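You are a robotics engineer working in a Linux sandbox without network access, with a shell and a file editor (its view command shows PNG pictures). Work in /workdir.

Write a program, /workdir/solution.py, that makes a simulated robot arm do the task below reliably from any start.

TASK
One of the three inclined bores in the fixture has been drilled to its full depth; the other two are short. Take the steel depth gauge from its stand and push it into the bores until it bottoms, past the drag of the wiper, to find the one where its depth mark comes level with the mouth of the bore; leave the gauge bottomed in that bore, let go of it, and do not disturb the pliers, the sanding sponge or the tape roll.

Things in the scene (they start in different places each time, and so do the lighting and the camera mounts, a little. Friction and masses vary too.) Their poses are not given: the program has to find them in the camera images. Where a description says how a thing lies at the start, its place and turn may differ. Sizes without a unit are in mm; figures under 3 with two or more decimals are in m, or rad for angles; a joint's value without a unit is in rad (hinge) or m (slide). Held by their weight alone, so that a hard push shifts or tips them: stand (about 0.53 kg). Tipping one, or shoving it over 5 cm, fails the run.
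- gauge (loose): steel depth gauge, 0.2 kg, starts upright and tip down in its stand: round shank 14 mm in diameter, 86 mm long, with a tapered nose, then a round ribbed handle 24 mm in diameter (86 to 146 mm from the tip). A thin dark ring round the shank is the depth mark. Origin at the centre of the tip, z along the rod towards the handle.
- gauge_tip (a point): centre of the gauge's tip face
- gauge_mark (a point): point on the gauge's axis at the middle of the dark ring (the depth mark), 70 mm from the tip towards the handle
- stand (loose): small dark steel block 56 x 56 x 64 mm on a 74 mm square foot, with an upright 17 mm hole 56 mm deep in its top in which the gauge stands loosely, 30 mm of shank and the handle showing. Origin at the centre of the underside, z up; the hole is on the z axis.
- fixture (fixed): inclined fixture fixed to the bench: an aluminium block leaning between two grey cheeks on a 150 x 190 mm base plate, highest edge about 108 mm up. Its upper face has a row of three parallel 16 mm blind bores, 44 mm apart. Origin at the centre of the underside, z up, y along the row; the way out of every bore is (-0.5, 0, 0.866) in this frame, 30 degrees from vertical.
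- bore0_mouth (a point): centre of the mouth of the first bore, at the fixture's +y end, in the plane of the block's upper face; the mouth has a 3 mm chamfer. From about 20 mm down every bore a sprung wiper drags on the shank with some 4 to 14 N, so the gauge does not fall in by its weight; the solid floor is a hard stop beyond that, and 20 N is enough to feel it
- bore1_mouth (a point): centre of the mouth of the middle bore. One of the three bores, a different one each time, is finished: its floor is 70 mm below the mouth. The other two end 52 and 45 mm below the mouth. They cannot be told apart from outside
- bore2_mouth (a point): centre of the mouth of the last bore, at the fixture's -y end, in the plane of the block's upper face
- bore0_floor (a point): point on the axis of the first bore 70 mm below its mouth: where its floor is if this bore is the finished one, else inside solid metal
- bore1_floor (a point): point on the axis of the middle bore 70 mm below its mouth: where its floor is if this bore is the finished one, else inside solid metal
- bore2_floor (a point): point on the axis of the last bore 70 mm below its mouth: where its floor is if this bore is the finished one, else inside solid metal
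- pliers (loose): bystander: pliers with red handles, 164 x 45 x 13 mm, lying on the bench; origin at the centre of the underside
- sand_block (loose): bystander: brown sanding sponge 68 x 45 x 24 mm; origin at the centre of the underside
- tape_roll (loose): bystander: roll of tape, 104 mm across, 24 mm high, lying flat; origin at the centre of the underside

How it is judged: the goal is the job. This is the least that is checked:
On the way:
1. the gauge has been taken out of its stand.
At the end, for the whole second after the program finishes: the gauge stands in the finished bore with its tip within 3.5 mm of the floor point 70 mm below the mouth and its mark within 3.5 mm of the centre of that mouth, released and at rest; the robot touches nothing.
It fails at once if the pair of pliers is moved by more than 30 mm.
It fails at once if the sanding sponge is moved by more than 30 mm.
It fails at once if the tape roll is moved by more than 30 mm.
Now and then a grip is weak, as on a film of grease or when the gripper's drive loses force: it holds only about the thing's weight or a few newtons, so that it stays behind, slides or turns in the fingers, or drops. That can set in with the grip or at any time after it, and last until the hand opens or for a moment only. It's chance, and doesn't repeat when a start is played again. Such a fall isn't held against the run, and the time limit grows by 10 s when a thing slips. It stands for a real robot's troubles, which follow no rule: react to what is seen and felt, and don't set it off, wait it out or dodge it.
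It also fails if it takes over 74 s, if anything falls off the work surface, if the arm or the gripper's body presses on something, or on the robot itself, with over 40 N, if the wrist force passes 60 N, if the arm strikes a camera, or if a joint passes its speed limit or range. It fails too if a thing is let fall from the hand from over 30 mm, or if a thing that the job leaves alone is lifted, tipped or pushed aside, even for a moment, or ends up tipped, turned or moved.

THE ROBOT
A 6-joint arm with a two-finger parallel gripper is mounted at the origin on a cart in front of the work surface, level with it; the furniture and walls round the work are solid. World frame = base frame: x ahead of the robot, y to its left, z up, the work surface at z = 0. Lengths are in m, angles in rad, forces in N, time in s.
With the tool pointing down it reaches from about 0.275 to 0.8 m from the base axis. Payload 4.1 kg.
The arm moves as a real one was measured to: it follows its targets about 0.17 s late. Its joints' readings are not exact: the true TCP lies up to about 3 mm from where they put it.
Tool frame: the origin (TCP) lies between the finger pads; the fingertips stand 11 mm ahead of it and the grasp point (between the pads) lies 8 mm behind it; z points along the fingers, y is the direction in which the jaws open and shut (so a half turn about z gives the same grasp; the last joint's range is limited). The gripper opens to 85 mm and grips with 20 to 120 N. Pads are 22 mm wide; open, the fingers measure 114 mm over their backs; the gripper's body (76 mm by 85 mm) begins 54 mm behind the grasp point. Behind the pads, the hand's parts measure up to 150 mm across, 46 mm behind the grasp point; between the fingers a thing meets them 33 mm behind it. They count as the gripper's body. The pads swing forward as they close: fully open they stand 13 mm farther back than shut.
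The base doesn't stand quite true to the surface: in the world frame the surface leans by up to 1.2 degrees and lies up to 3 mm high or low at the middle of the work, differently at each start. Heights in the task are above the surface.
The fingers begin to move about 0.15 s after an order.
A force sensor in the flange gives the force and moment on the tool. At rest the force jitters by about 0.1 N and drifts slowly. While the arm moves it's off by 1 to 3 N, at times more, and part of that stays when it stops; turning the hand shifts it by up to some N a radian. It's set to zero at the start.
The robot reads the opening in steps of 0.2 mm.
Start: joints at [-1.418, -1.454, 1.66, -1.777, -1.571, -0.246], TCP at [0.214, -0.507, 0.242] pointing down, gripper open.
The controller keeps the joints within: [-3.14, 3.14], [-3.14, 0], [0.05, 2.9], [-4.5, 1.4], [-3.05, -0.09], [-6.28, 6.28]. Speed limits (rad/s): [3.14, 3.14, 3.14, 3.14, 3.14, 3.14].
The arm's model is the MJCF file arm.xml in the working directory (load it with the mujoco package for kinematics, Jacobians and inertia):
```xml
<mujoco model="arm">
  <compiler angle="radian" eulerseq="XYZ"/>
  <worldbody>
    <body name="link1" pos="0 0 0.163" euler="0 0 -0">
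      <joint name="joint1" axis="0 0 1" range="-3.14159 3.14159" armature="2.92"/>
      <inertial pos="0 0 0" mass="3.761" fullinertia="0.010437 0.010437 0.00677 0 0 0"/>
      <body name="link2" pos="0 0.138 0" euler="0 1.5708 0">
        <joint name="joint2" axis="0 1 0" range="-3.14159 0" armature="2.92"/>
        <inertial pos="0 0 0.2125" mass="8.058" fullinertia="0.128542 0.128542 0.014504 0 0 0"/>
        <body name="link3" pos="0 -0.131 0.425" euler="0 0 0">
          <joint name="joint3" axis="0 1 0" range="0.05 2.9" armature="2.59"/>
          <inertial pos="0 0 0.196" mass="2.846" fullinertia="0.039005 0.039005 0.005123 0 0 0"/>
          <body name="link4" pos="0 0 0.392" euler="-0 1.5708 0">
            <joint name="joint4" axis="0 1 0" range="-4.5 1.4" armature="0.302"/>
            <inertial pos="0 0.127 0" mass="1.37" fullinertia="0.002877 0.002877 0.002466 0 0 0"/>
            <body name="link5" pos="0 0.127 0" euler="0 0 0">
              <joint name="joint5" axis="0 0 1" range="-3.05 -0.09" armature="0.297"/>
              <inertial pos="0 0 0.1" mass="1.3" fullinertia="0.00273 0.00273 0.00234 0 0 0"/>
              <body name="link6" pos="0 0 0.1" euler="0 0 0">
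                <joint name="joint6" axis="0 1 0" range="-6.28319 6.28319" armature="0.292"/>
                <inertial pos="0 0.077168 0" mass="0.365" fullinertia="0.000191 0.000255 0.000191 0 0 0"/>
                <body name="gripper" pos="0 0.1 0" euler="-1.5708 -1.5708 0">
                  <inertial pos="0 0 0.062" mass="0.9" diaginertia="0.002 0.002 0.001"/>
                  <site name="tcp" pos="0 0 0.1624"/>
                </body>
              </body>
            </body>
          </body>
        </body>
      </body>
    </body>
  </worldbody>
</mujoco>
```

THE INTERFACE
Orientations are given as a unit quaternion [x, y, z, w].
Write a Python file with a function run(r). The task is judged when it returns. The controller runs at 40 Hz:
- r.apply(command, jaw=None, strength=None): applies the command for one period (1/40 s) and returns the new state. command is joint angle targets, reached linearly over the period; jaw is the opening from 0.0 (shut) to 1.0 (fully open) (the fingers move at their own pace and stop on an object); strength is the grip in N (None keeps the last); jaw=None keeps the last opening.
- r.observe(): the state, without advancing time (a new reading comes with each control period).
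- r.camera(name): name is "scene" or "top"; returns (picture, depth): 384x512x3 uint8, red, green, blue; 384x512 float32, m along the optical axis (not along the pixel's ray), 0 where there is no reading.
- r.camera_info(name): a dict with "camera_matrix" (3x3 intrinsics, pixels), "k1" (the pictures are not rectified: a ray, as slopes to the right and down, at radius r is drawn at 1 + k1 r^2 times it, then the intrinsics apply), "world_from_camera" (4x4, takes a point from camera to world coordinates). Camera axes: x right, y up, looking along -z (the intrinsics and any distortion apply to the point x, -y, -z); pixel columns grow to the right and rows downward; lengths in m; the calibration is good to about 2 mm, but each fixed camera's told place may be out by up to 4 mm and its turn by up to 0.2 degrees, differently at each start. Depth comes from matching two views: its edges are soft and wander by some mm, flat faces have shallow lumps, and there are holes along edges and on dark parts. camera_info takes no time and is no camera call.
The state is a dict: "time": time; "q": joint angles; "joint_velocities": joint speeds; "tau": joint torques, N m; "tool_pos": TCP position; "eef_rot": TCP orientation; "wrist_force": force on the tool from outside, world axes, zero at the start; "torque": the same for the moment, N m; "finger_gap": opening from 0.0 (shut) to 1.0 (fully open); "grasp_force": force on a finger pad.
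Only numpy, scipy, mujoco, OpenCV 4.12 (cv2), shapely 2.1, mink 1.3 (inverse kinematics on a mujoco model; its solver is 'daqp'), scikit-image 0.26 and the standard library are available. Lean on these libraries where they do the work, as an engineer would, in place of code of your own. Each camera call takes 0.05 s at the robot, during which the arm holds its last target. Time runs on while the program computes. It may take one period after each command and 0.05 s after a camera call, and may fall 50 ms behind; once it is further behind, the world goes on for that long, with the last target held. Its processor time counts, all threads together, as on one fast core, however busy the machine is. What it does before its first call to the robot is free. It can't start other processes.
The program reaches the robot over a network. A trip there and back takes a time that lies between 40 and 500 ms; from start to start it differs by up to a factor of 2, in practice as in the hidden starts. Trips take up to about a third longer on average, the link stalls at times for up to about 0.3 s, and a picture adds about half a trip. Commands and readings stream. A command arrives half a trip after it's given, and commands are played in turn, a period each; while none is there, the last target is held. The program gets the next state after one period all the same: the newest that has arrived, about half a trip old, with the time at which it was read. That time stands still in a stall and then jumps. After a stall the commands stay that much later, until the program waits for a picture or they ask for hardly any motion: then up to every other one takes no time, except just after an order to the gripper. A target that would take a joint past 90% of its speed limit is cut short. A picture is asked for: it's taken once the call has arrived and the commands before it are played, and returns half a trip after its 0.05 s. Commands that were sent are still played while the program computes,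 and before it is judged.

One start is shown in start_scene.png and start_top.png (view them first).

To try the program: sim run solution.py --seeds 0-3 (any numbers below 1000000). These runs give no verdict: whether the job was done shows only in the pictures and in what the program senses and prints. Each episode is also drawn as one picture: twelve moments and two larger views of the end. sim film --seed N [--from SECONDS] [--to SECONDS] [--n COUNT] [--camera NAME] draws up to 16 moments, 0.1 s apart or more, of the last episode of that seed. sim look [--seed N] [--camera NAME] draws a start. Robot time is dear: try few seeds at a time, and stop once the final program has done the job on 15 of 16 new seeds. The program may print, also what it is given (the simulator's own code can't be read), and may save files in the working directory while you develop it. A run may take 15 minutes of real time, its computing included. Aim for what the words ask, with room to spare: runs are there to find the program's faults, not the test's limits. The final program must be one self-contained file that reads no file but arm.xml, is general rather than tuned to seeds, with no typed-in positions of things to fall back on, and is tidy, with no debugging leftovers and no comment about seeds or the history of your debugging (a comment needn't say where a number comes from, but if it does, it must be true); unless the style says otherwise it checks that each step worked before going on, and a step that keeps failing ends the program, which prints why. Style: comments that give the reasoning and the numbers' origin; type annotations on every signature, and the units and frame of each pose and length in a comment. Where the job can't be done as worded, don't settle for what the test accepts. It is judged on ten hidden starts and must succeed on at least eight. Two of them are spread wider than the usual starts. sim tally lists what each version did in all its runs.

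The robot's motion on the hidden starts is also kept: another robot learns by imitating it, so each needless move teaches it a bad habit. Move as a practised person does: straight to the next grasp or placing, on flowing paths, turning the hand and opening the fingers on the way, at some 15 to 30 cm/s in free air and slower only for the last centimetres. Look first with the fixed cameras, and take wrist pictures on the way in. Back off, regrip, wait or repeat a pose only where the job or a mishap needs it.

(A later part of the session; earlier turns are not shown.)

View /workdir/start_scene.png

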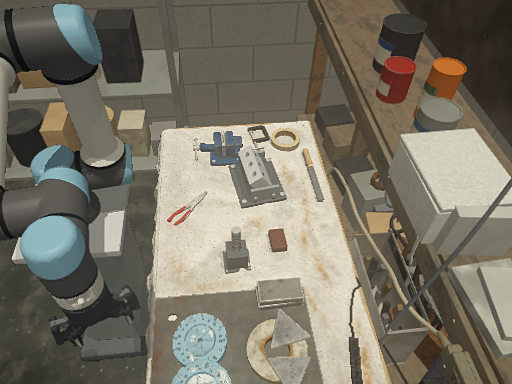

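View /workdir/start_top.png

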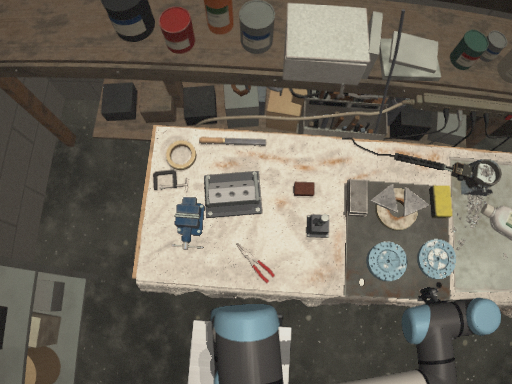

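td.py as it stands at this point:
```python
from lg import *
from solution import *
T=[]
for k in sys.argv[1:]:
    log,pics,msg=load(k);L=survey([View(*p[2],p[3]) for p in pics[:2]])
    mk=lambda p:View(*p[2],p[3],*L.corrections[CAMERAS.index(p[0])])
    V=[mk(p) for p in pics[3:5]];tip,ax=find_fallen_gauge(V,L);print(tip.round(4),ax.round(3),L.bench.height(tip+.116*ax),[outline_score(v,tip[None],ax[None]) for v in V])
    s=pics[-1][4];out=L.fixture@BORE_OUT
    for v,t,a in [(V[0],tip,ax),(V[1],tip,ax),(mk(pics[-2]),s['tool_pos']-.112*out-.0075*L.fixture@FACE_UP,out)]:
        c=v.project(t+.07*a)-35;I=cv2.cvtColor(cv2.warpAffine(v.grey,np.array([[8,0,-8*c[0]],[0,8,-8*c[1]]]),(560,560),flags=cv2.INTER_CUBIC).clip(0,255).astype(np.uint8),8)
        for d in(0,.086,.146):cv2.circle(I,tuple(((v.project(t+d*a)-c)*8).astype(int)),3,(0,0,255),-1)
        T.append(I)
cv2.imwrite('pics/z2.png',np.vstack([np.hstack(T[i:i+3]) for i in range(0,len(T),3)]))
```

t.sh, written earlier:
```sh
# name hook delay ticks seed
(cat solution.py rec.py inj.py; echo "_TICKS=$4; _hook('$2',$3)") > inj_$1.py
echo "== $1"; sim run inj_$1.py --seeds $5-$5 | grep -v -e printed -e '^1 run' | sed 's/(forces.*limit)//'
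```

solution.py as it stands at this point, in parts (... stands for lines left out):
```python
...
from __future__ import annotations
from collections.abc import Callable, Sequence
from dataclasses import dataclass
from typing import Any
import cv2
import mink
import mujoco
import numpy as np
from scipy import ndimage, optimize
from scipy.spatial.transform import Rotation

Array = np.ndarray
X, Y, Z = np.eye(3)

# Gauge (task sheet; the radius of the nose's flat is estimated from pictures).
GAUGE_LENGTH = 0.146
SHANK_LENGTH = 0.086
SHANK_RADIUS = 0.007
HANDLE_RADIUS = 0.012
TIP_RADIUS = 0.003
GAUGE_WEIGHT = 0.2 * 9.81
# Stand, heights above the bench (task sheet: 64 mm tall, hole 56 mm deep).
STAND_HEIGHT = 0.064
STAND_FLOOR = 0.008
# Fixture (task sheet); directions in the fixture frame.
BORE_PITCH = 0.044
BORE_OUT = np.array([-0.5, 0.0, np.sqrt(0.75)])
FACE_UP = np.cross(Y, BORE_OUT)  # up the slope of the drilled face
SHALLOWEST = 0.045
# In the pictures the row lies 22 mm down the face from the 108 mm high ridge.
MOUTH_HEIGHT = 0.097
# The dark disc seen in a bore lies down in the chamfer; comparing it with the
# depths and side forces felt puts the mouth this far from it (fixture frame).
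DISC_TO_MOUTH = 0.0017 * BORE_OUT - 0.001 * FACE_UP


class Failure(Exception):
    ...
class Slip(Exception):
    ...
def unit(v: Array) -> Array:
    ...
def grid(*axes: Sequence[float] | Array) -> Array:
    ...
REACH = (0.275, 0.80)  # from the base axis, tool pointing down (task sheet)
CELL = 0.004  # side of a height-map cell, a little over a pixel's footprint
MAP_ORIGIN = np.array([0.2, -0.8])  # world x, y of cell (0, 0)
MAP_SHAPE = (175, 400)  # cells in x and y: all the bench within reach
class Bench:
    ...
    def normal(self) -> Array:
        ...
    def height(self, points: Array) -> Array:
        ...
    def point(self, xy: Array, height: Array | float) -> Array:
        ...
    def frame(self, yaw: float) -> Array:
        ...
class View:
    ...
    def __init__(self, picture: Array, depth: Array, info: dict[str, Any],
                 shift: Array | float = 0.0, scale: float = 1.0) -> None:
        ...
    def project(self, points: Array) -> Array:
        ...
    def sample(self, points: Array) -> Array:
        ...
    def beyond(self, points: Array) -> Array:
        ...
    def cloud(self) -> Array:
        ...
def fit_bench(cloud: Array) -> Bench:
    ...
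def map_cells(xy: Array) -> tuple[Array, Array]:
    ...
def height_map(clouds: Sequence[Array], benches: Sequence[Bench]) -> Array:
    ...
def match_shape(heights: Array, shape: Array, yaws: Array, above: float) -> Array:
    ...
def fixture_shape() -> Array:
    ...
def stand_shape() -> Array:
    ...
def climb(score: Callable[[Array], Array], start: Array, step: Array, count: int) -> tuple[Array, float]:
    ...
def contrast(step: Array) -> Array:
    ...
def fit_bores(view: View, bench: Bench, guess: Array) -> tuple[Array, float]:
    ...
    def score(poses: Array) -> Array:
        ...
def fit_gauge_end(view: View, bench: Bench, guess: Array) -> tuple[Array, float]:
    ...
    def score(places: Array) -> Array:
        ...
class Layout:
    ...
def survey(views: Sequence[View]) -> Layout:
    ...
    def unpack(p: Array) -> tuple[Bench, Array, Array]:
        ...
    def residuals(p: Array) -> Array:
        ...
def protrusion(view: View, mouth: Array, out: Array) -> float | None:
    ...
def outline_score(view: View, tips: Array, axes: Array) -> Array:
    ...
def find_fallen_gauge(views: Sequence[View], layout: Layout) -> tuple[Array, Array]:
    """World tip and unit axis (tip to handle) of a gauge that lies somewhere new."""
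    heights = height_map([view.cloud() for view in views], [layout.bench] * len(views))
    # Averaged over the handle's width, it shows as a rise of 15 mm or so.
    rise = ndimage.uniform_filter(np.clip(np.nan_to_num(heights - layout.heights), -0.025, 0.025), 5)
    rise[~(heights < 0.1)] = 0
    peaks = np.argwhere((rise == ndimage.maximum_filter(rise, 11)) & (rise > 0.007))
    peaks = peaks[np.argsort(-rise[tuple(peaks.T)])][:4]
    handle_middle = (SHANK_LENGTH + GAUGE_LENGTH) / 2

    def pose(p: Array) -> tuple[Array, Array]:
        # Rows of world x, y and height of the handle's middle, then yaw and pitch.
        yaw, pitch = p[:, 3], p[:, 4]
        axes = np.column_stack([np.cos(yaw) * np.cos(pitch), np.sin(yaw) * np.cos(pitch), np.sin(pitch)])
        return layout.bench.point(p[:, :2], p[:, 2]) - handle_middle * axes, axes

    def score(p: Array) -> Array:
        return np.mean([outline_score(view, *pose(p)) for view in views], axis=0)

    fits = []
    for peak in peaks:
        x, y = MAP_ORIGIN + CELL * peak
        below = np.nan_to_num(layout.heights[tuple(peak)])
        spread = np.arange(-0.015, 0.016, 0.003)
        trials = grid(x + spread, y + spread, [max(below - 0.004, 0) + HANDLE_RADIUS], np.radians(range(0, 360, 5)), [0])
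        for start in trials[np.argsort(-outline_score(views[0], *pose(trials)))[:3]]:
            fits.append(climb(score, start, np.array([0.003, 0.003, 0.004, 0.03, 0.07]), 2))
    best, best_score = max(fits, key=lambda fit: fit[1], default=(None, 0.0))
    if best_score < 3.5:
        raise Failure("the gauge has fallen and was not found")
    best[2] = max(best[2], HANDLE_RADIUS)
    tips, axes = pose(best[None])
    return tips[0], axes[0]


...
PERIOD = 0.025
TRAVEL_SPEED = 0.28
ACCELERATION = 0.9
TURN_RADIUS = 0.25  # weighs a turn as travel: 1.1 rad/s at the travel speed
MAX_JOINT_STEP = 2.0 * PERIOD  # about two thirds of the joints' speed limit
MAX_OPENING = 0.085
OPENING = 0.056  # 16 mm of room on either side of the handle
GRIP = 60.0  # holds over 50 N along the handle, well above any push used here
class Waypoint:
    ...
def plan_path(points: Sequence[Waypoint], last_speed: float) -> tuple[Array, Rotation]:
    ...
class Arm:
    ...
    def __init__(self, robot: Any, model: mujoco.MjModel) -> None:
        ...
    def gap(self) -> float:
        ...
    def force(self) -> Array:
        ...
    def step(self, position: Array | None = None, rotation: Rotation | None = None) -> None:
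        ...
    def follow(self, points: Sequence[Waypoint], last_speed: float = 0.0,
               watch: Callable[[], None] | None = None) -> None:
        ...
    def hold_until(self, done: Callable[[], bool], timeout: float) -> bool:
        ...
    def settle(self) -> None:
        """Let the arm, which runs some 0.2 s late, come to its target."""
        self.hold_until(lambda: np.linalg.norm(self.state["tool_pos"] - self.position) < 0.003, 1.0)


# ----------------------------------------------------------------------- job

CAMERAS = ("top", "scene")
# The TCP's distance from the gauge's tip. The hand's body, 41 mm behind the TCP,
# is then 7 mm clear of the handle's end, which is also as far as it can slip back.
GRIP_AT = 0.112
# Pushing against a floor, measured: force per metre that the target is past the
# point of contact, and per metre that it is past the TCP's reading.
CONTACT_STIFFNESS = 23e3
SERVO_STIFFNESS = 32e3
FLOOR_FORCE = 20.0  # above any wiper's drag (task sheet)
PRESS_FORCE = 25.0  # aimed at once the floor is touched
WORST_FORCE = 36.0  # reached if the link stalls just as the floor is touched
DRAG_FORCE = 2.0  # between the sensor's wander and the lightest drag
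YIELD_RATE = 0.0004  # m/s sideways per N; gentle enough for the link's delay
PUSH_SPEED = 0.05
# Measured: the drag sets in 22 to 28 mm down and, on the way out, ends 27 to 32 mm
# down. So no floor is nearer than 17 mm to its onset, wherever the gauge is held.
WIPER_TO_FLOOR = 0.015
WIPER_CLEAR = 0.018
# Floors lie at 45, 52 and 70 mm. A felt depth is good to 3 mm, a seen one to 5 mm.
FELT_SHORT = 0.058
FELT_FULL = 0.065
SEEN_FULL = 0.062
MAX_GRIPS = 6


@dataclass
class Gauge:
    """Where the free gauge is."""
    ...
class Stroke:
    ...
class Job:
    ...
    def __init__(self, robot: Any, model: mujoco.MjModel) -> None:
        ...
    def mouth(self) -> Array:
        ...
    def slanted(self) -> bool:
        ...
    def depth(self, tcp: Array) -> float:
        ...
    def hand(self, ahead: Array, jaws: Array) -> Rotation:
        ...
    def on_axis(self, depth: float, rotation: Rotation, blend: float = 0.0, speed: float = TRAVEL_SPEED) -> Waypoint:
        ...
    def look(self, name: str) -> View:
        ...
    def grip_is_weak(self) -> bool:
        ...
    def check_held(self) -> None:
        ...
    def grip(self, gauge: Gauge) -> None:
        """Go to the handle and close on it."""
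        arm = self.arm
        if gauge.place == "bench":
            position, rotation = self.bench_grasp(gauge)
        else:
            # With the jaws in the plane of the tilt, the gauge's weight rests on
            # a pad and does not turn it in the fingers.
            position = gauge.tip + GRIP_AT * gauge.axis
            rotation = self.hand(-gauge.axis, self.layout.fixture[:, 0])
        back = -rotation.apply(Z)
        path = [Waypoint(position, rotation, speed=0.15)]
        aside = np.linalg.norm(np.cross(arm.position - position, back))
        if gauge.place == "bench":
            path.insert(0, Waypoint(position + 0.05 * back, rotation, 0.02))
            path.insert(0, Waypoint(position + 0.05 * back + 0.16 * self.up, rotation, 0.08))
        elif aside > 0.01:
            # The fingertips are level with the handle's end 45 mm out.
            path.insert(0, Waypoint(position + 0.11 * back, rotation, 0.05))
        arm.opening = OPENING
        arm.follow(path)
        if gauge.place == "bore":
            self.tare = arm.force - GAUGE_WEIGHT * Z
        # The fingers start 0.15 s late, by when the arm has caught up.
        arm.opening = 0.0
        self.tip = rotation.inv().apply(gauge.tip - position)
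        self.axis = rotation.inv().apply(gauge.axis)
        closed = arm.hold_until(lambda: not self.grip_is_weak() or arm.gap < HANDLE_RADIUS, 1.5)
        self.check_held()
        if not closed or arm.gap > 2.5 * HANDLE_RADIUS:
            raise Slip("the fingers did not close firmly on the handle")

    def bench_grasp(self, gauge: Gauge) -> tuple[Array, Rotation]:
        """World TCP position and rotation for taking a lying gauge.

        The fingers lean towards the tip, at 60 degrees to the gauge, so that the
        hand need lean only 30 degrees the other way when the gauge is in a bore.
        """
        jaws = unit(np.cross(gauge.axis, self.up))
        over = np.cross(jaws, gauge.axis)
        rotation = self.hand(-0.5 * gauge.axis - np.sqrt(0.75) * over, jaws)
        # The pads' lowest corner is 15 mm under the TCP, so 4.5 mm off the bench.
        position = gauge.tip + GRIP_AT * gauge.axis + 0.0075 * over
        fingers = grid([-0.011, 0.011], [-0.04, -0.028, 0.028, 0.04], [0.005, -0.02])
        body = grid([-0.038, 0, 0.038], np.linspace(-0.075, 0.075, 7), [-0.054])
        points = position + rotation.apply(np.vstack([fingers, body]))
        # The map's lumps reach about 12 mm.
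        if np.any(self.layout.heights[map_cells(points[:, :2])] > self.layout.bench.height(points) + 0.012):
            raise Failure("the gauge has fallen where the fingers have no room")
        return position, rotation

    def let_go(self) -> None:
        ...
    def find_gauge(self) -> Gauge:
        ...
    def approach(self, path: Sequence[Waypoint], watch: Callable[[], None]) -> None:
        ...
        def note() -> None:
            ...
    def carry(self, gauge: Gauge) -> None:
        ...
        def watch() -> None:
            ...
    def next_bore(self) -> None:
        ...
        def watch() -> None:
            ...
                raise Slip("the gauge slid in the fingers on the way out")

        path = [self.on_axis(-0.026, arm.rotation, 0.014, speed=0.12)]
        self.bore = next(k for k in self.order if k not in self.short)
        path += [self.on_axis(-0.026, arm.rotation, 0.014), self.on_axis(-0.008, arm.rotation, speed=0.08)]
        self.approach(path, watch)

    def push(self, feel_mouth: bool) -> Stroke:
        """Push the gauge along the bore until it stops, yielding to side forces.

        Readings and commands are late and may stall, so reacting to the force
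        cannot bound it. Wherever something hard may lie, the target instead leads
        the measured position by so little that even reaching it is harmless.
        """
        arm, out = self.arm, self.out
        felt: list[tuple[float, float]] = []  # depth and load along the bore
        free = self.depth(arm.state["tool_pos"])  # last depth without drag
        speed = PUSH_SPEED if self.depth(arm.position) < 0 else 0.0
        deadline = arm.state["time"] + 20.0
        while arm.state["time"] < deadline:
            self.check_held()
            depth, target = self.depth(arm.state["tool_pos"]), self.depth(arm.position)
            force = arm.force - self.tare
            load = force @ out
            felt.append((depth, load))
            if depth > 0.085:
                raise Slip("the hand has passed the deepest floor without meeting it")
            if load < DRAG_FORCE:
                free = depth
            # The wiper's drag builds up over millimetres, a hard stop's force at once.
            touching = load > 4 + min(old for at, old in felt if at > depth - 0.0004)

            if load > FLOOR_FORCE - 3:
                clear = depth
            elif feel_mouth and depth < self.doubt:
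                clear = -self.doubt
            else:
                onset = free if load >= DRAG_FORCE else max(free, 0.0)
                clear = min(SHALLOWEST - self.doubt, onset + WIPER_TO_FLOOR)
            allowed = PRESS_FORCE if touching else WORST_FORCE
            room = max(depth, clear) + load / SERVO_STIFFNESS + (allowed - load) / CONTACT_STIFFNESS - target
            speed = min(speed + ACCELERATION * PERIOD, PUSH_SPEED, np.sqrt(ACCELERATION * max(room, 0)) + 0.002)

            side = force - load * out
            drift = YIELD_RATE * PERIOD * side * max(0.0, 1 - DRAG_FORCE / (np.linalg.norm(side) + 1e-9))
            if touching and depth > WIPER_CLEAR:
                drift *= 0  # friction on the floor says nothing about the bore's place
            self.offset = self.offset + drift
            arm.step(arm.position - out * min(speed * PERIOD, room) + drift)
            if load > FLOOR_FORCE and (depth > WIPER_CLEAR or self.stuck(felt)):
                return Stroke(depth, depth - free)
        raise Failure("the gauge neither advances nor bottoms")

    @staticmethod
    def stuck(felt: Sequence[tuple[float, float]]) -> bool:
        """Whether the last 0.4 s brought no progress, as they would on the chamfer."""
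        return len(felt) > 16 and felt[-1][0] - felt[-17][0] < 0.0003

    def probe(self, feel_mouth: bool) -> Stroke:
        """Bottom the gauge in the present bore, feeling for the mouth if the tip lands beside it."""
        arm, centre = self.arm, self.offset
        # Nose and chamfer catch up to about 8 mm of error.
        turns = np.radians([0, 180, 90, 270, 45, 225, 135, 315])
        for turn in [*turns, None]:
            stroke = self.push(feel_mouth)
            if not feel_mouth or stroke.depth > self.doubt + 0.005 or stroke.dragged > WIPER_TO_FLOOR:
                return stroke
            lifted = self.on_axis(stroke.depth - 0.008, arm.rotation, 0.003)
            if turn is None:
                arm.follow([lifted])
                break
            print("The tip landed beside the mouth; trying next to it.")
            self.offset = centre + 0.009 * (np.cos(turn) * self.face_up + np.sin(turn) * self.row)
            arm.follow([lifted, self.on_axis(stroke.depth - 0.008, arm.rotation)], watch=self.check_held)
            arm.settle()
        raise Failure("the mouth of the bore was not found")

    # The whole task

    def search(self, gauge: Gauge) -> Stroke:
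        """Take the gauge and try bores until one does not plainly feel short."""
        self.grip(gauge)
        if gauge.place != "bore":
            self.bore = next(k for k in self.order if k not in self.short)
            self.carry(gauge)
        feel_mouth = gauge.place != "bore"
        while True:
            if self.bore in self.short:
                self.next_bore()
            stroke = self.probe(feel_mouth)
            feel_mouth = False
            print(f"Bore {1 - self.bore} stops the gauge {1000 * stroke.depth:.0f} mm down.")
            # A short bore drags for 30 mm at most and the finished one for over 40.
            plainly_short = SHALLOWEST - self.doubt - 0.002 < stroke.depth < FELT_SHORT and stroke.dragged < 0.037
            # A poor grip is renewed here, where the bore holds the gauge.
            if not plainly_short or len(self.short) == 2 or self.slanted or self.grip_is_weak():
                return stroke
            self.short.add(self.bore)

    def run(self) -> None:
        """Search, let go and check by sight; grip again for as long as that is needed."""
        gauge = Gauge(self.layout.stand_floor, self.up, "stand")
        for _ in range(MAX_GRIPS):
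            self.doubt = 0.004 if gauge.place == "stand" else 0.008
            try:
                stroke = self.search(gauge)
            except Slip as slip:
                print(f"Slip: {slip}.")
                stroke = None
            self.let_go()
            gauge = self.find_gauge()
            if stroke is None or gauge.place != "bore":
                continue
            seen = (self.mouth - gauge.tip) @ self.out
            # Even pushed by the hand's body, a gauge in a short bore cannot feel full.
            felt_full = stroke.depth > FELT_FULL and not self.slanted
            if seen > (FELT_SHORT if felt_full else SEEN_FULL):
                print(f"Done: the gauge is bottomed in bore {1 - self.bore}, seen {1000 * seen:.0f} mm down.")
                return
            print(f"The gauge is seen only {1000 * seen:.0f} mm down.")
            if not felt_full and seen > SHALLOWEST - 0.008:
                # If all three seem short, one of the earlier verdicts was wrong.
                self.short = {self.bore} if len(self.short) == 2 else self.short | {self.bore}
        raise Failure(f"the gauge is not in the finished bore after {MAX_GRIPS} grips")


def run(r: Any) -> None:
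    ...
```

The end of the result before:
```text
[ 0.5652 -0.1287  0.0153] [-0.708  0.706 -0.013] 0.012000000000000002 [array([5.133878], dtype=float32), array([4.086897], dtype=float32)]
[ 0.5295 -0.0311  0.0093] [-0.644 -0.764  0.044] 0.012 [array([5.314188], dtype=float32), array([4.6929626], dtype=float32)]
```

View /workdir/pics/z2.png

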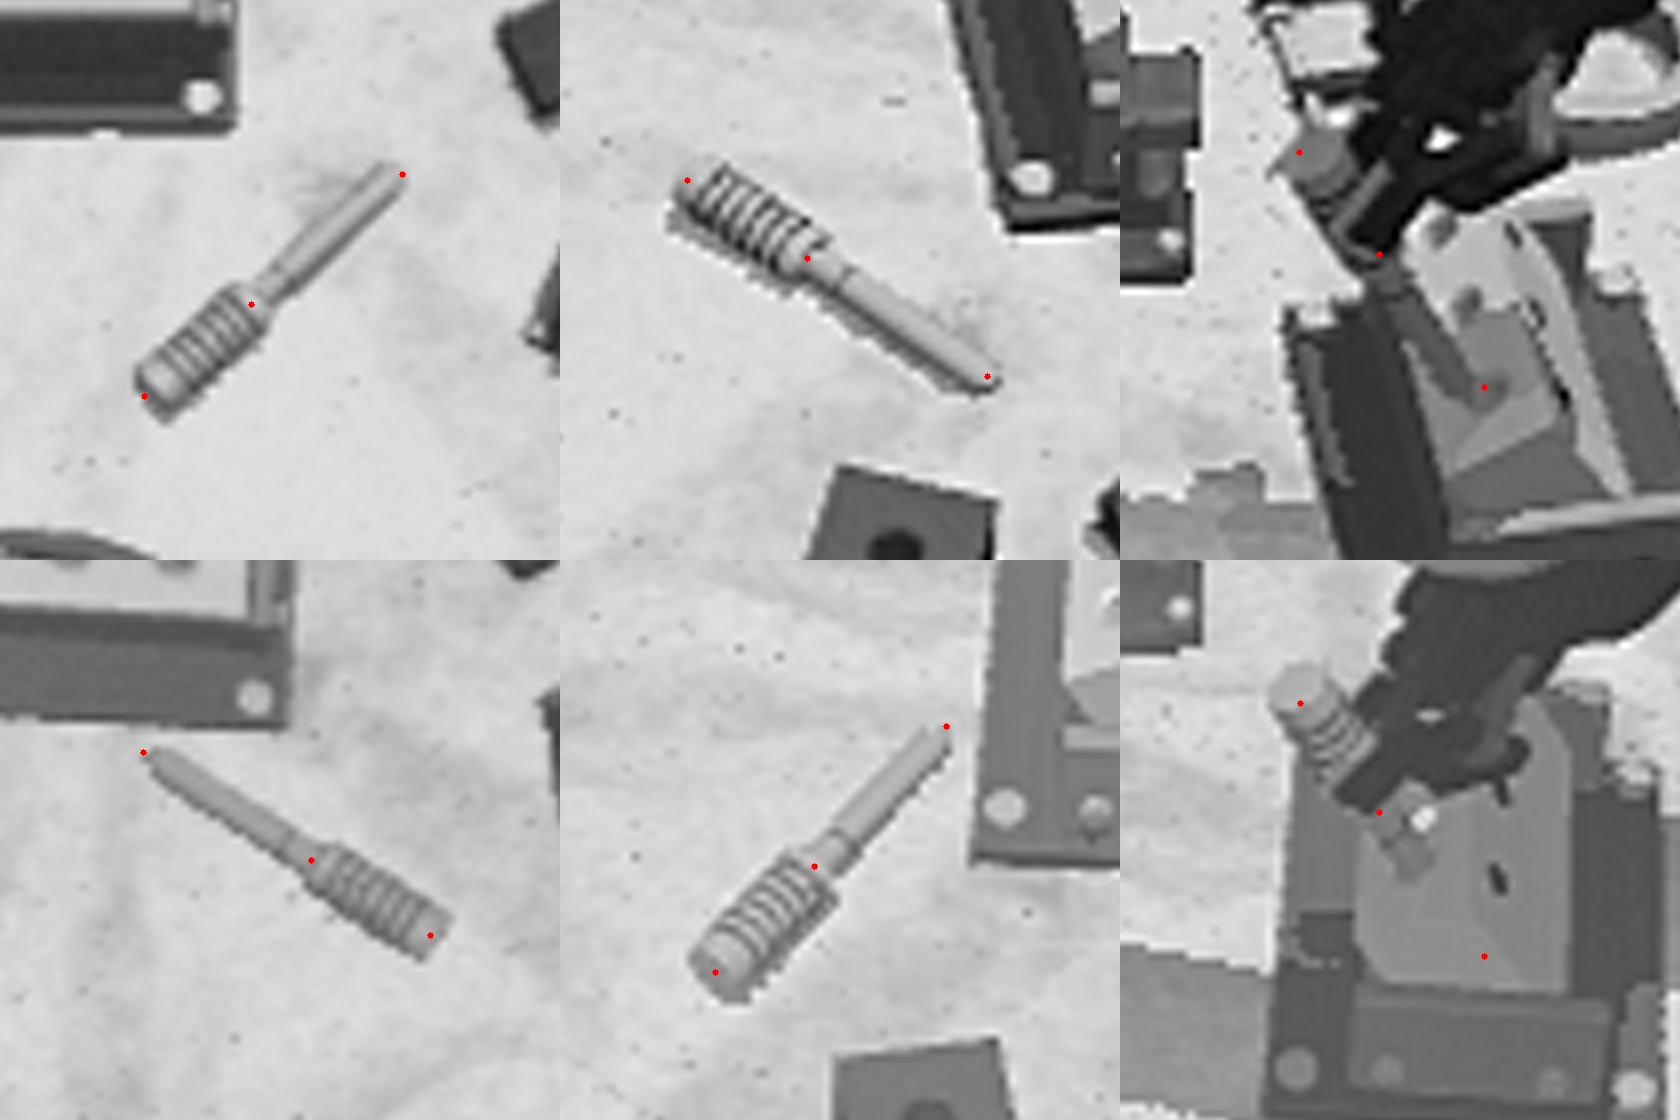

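```bash
cd /workdir; python - <<'E'
s=open('solution.py').read()
def rep(a,b):
    global s
    assert s.count(a)==1,a
    s=s.replace(a,b)
rep('''# The TCP's distance from the gauge's tip. The hand's body, 41 mm behind the TCP,
# is then 7 mm clear of the handle's end, which is also as far as it can slip back.
GRIP_AT = 0.112
# Pushing against a floor, measured: force per metre that the target is past the
# point of contact, and per metre that it is past the TCP's reading.''','''# The TCP's distance from the gauge's tip. The pads then cover the handle's last
# 35 mm, and it can slip back 17 mm before it meets the hand's body.
GRIP_AT = 0.122
# Pushing against a floor, measured: force per metre that the target is past the
# point of contact, and per metre that it is past the TCP's reading. In some
# postures the arm is only half as stiff.''')
rep("FELT_FULL = 0.065\n","")
rep("SHALLOWEST = 0.045\n","SHALLOWEST = 0.045\nFULL_DEPTH = 0.070\n")
rep("level with the handle's end 45 mm out","level with the handle's end 35 mm out")
rep("position + 0.11 * back, rotation, 0.05","position + 0.10 * back, rotation, 0.05")
rep("        position = gauge.tip + GRIP_AT * gauge.axis + 0.0075 * over","        position = gauge.tip + HANDLE_MIDDLE * gauge.axis + 0.0075 * over")
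rep("    handle_middle = (SHANK_LENGTH + GAUGE_LENGTH) / 2\n","")
rep("- handle_middle * axes","- HANDLE_MIDDLE * axes")
rep("SHANK_RADIUS = 0.007\n","HANDLE_MIDDLE = (SHANK_LENGTH + GAUGE_LENGTH) / 2\nSHANK_RADIUS = 0.007\n")
rep("    best[2] = max(best[2], HANDLE_RADIUS)\n","""    if best[2] < HANDLE_RADIUS + 0.005 and abs(best[4]) < 0.12:
        # Flat on the bench, geometry beats the pictures: it rests on its handle,
        # level or with its nose down by 0.06 rad, so the mean of the two is taken.
        best[2], best[4] = HANDLE_RADIUS + 0.001, 0.03
""")
a=s.index("    def push(self");b=s.index("    def probe(self")
s=s[:a]+'''    def clear_to(self, depth: float, free: float, force: Array, feel_mouth: bool) -> float:
        """The depth down to which nothing hard can lie.

        `free` is the last depth without drag and `force` the tared world force.
        """
        load = force @ self.out
        rubbing = depth < 0.012 and np.linalg.norm(force) > 2 * DRAG_FORCE
        if load > FLOOR_FORCE - 3 or (feel_mouth and rubbing):
            return depth
        if feel_mouth and depth < self.doubt:
            return max(depth, -self.doubt)
        onset = free if load >= DRAG_FORCE else max(free, 0.0)
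        return max(depth, min(SHALLOWEST - self.doubt, onset + WIPER_TO_FLOOR))

    def check_not_sliding(self, felt: Array) -> None:
        """Raise Slip if rows of (depth, load) show the hand sliding down the handle.

        The handle's end would wedge between the fingers' links, which it presses
        several times harder than the wrist feels. Past the wiper the drag is steady
        and a floor stops the hand dead, so a load that rises as it goes on is a wedge.
        """
        depth = felt[-1, 0]
        if depth > FULL_DEPTH + min(self.doubt, 0.008) + 0.002:
            raise Slip("the hand has passed the deepest floor without meeting it")
        if depth > 0.03 and self.grip_is_weak():
            raise Slip("the grip has gone weak")
        depths, loads = felt[felt[:, 0] > 0.04].T
        steady = depths[loads < np.minimum.accumulate(loads) + 4.5]
        if len(steady) and depth > steady[-1] + 0.0012 and not self.slanted:
            raise Slip("the gauge is sliding back in the fingers")

    def push(self, feel_mouth: bool) -> Stroke:
        """Push the gauge along the bore until it stops, yielding to side forces.

        Readings and commands are late and may stall, so reacting to the force
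        cannot bound it. Wherever something hard may lie, the target instead leads
        the measured position by so little that even reaching it is harmless.
        """
        arm, out = self.arm, self.out
        began = now = arm.state["time"]
        free = depth = self.depth(arm.state["tool_pos"])
        felt = np.empty((0, 2))  # rows of depth and load along the bore
        speed = PUSH_SPEED if self.depth(arm.position) < 0 else 0.0
        extra = 0.0  # further lead, built up while the hand makes under 2.5 mm/s
        while now < began + 25.0:
            last_time, now = now, arm.state["time"]
            last_depth, depth = depth, self.depth(arm.state["tool_pos"])
            force = arm.force - self.tare
            load = force @ out
            felt = np.vstack([felt, [depth, load]])
            self.check_held()
            self.check_not_sliding(felt)
            if load < DRAG_FORCE:
                free = depth
            # The wiper's drag builds up over millimetres, a hard stop's force at once.
            touching = load > 4 + felt[felt[:, 0] > depth - 0.0004, 1].min()

            extra = max(0.0, extra + 0.4 * (0.0025 * (now - last_time) - (depth - last_depth)))
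            allowed = PRESS_FORCE if touching else WORST_FORCE
            lead = load / SERVO_STIFFNESS + (allowed - load) / CONTACT_STIFFNESS + extra
            room = self.clear_to(depth, free, force, feel_mouth) + lead - self.depth(arm.position)
            speed = min(speed + ACCELERATION * PERIOD, PUSH_SPEED, np.sqrt(ACCELERATION * max(room, 0)) + 0.002)

            # Friction on the floor says nothing about where the bore is.
            side = np.zeros(3) if touching and depth > WIPER_CLEAR else force - load * out
            drift = YIELD_RATE * PERIOD * side * max(0.0, 1 - DRAG_FORCE / (np.linalg.norm(side) + 1e-9))
            self.offset = self.offset + drift
            arm.step(arm.position - out * min(speed * PERIOD, room) + drift)
            # Near the mouth the nose may yet slide off the chamfer: give it 0.4 s.
            stuck = len(felt) > 16 and depth - felt[-17, 0] < 0.0003
            if load > FLOOR_FORCE and (depth > WIPER_CLEAR or stuck):
                return Stroke(depth, depth - free)
        raise Failure("the gauge neither advances nor bottoms")

'''+s[b:]
rep('''            # A poor grip is renewed here, where the bore holds the gauge.
            if not plainly_short or len(self.short) == 2 or self.slanted or self.grip_is_weak():''','''            # A slanted grip is changed for a straight one here, where the bore holds the gauge.
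            if not plainly_short or len(self.short) == 2 or self.slanted:''')
rep("def search(self, gauge: Gauge) -> Stroke:","def search(self, gauge: Gauge) -> None:")
rep("or self.slanted:\n                return stroke","or self.slanted:\n                return")
a=s.index("            try:\n                stroke = self.search");b=s.index('        raise Failure(f"the gauge is not in the finished')
s=s[:a]+'''            try:
                self.search(gauge)
                bottomed = True
            except Slip as slip:
                print(f"Slip: {slip}.")
                bottomed = False
            self.let_go()
            if self.slanted:
                self.offset = np.zeros(3)  # it was mostly that grip's own error
            gauge = self.find_gauge()
            if not bottomed or gauge.place != "bore":
                continue
            seen = (self.mouth - gauge.tip) @ self.out
            if seen > SEEN_FULL:
                print(f"Done: the gauge is bottomed in bore {1 - self.bore}, seen {1000 * seen:.0f} mm down.")
                return
            print(f"The gauge is seen only {1000 * seen:.0f} mm down.")
            if seen > SHALLOWEST - 0.008:
                # If all three seem short, one of the earlier verdicts was wrong.
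                self.short = {self.bore} if len(self.short) == 2 else self.short | {self.bore}
'''+s[b:]
open('solution.py','w').write(s)
E
sed -i 's/\.112\*L/.122*L/g' lg.py
cat >> inj.py <<'E'
_pr0=Job.probe
def _probe(s,f):
    r=_pr0(s,f);print('offset',(np.array([s.face_up,s.row])@s.offset*1e3).round(1),'dragged %.0f'%(r.dragged*1e3));return r
Job.probe=_probe
E
sed -i 's/jaw=.0255/jaw=.0246/' inj.py
bash t.sh palm push 85 400 9; python lg.py last 5 20 >/dev/null; bash t.sh drop carry 30 40 5;  bash t.sh drop carry 42 40 7
```

View /workdir/pics/z.png

```text
== palm
seed 9: ran (33.31 s, 0.15 s of it while the program computed)
  peaks : {'wrist_N': 27.55, 'joint_speed': 0.27}
    log 249361
    14.2 Slip: the gauge is sliding back in the fingers.
    16.6 offset [-0.2 -0. ] dragged 0
    16.6 Bore 2 stops the gauge 48 mm down.
    22.0 offset [-0.5  0.2] dragged 4
    22.0 Bore 1 stops the gauge 55 mm down.
    30.4 offset [-0.7  0.3] dragged 23
    30.4 Bore 0 stops the gauge 72 mm down.
    31.7 Done: the gauge is bottomed in bore 0, seen 73 mm down.
seed 9 drawn, picture: /workdir/pics/film_38_9.png
== drop
seed 5: ran (42.32 s, 1.18 s of it while the program computed)
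  peaks : {'wrist_N': 20.22, 'joint_speed': 0.38}
    log 234871
    5.7 Slip: the gauge is not between the fingers.
    19.4 The tip landed beside the mouth; trying next to it.
    21.9 The tip landed beside the mouth; trying next to it.
    24.7 The tip landed beside the mouth; trying next to it.
    27.1 The tip landed beside the mouth; trying next to it.
    29.9 The tip landed beside the mouth; trying next to it.
    32.5 The tip landed beside the mouth; trying next to it.
    35.3 The tip landed beside the mouth; trying next to it.
    37.9 The tip landed beside the mouth; trying next to it.
    40.7 Stopped: the mouth of the bore was not found.
seed 5 drawn, picture: /workdir/pics/film_39_5.png
== drop
seed 7: ran (23.92 s, 0.16 s of it while the program computed)
  peaks : {'wrist_N': 47.81, 'joint_speed': 0.35}
    log 247856
    6.1 The tip landed beside the mouth; trying next to it.
    9.5 offset [ 9.5 -0.1] dragged 14
    9.5 Bore 2 stops the gauge 33 mm down.
    10.7 The gauge is seen only 44 mm down.
    18.1 offset [4.8 0.7] dragged 30
    18.1 Bore 1 stops the gauge 46 mm down.
    21.0 offset [4.7 0.7] dragged 18
    21.0 Bore 0 stops the gauge 39 mm down.
    22.3 Done: the gauge is bottomed in bore 0, seen 70 mm down.
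seed 7 drawn, picture: /workdir/pics/film_40_7.png
```

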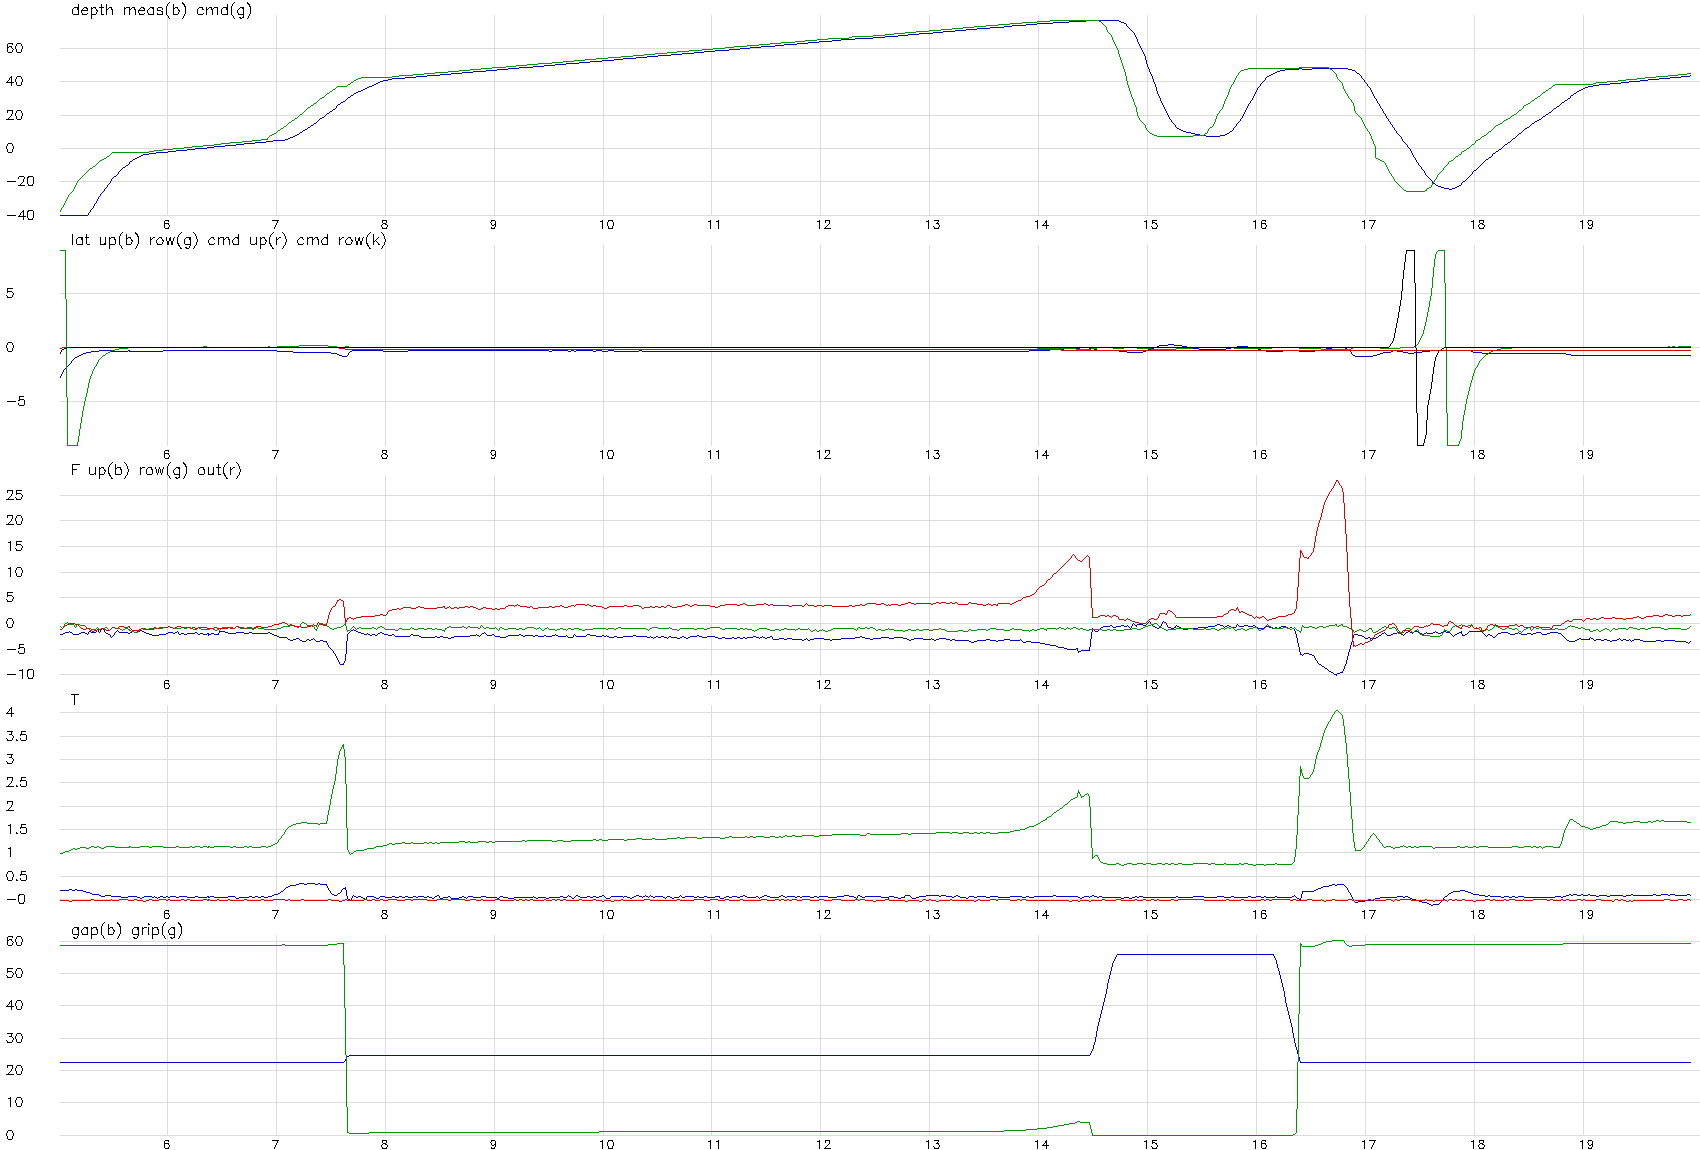

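```bash
cd /workdir; cp data/log_234871.pkl data/log_drop5.pkl;cp data/log_247856.pkl data/log_drop7.pkl; python lg.py drop7 3 24 >/dev/null; python td.py drop5
```

View /workdir/pics/film_40_7.png

View /workdir/pics/z.png

View /workdir/pics/z2.png

```text
[ 0.4662 -0.2135 -0.0102] [-0.805  0.563  0.187] 0.011000000000000005 [array([5.3586802], dtype=float32), array([6.2657557], dtype=float32)]
```

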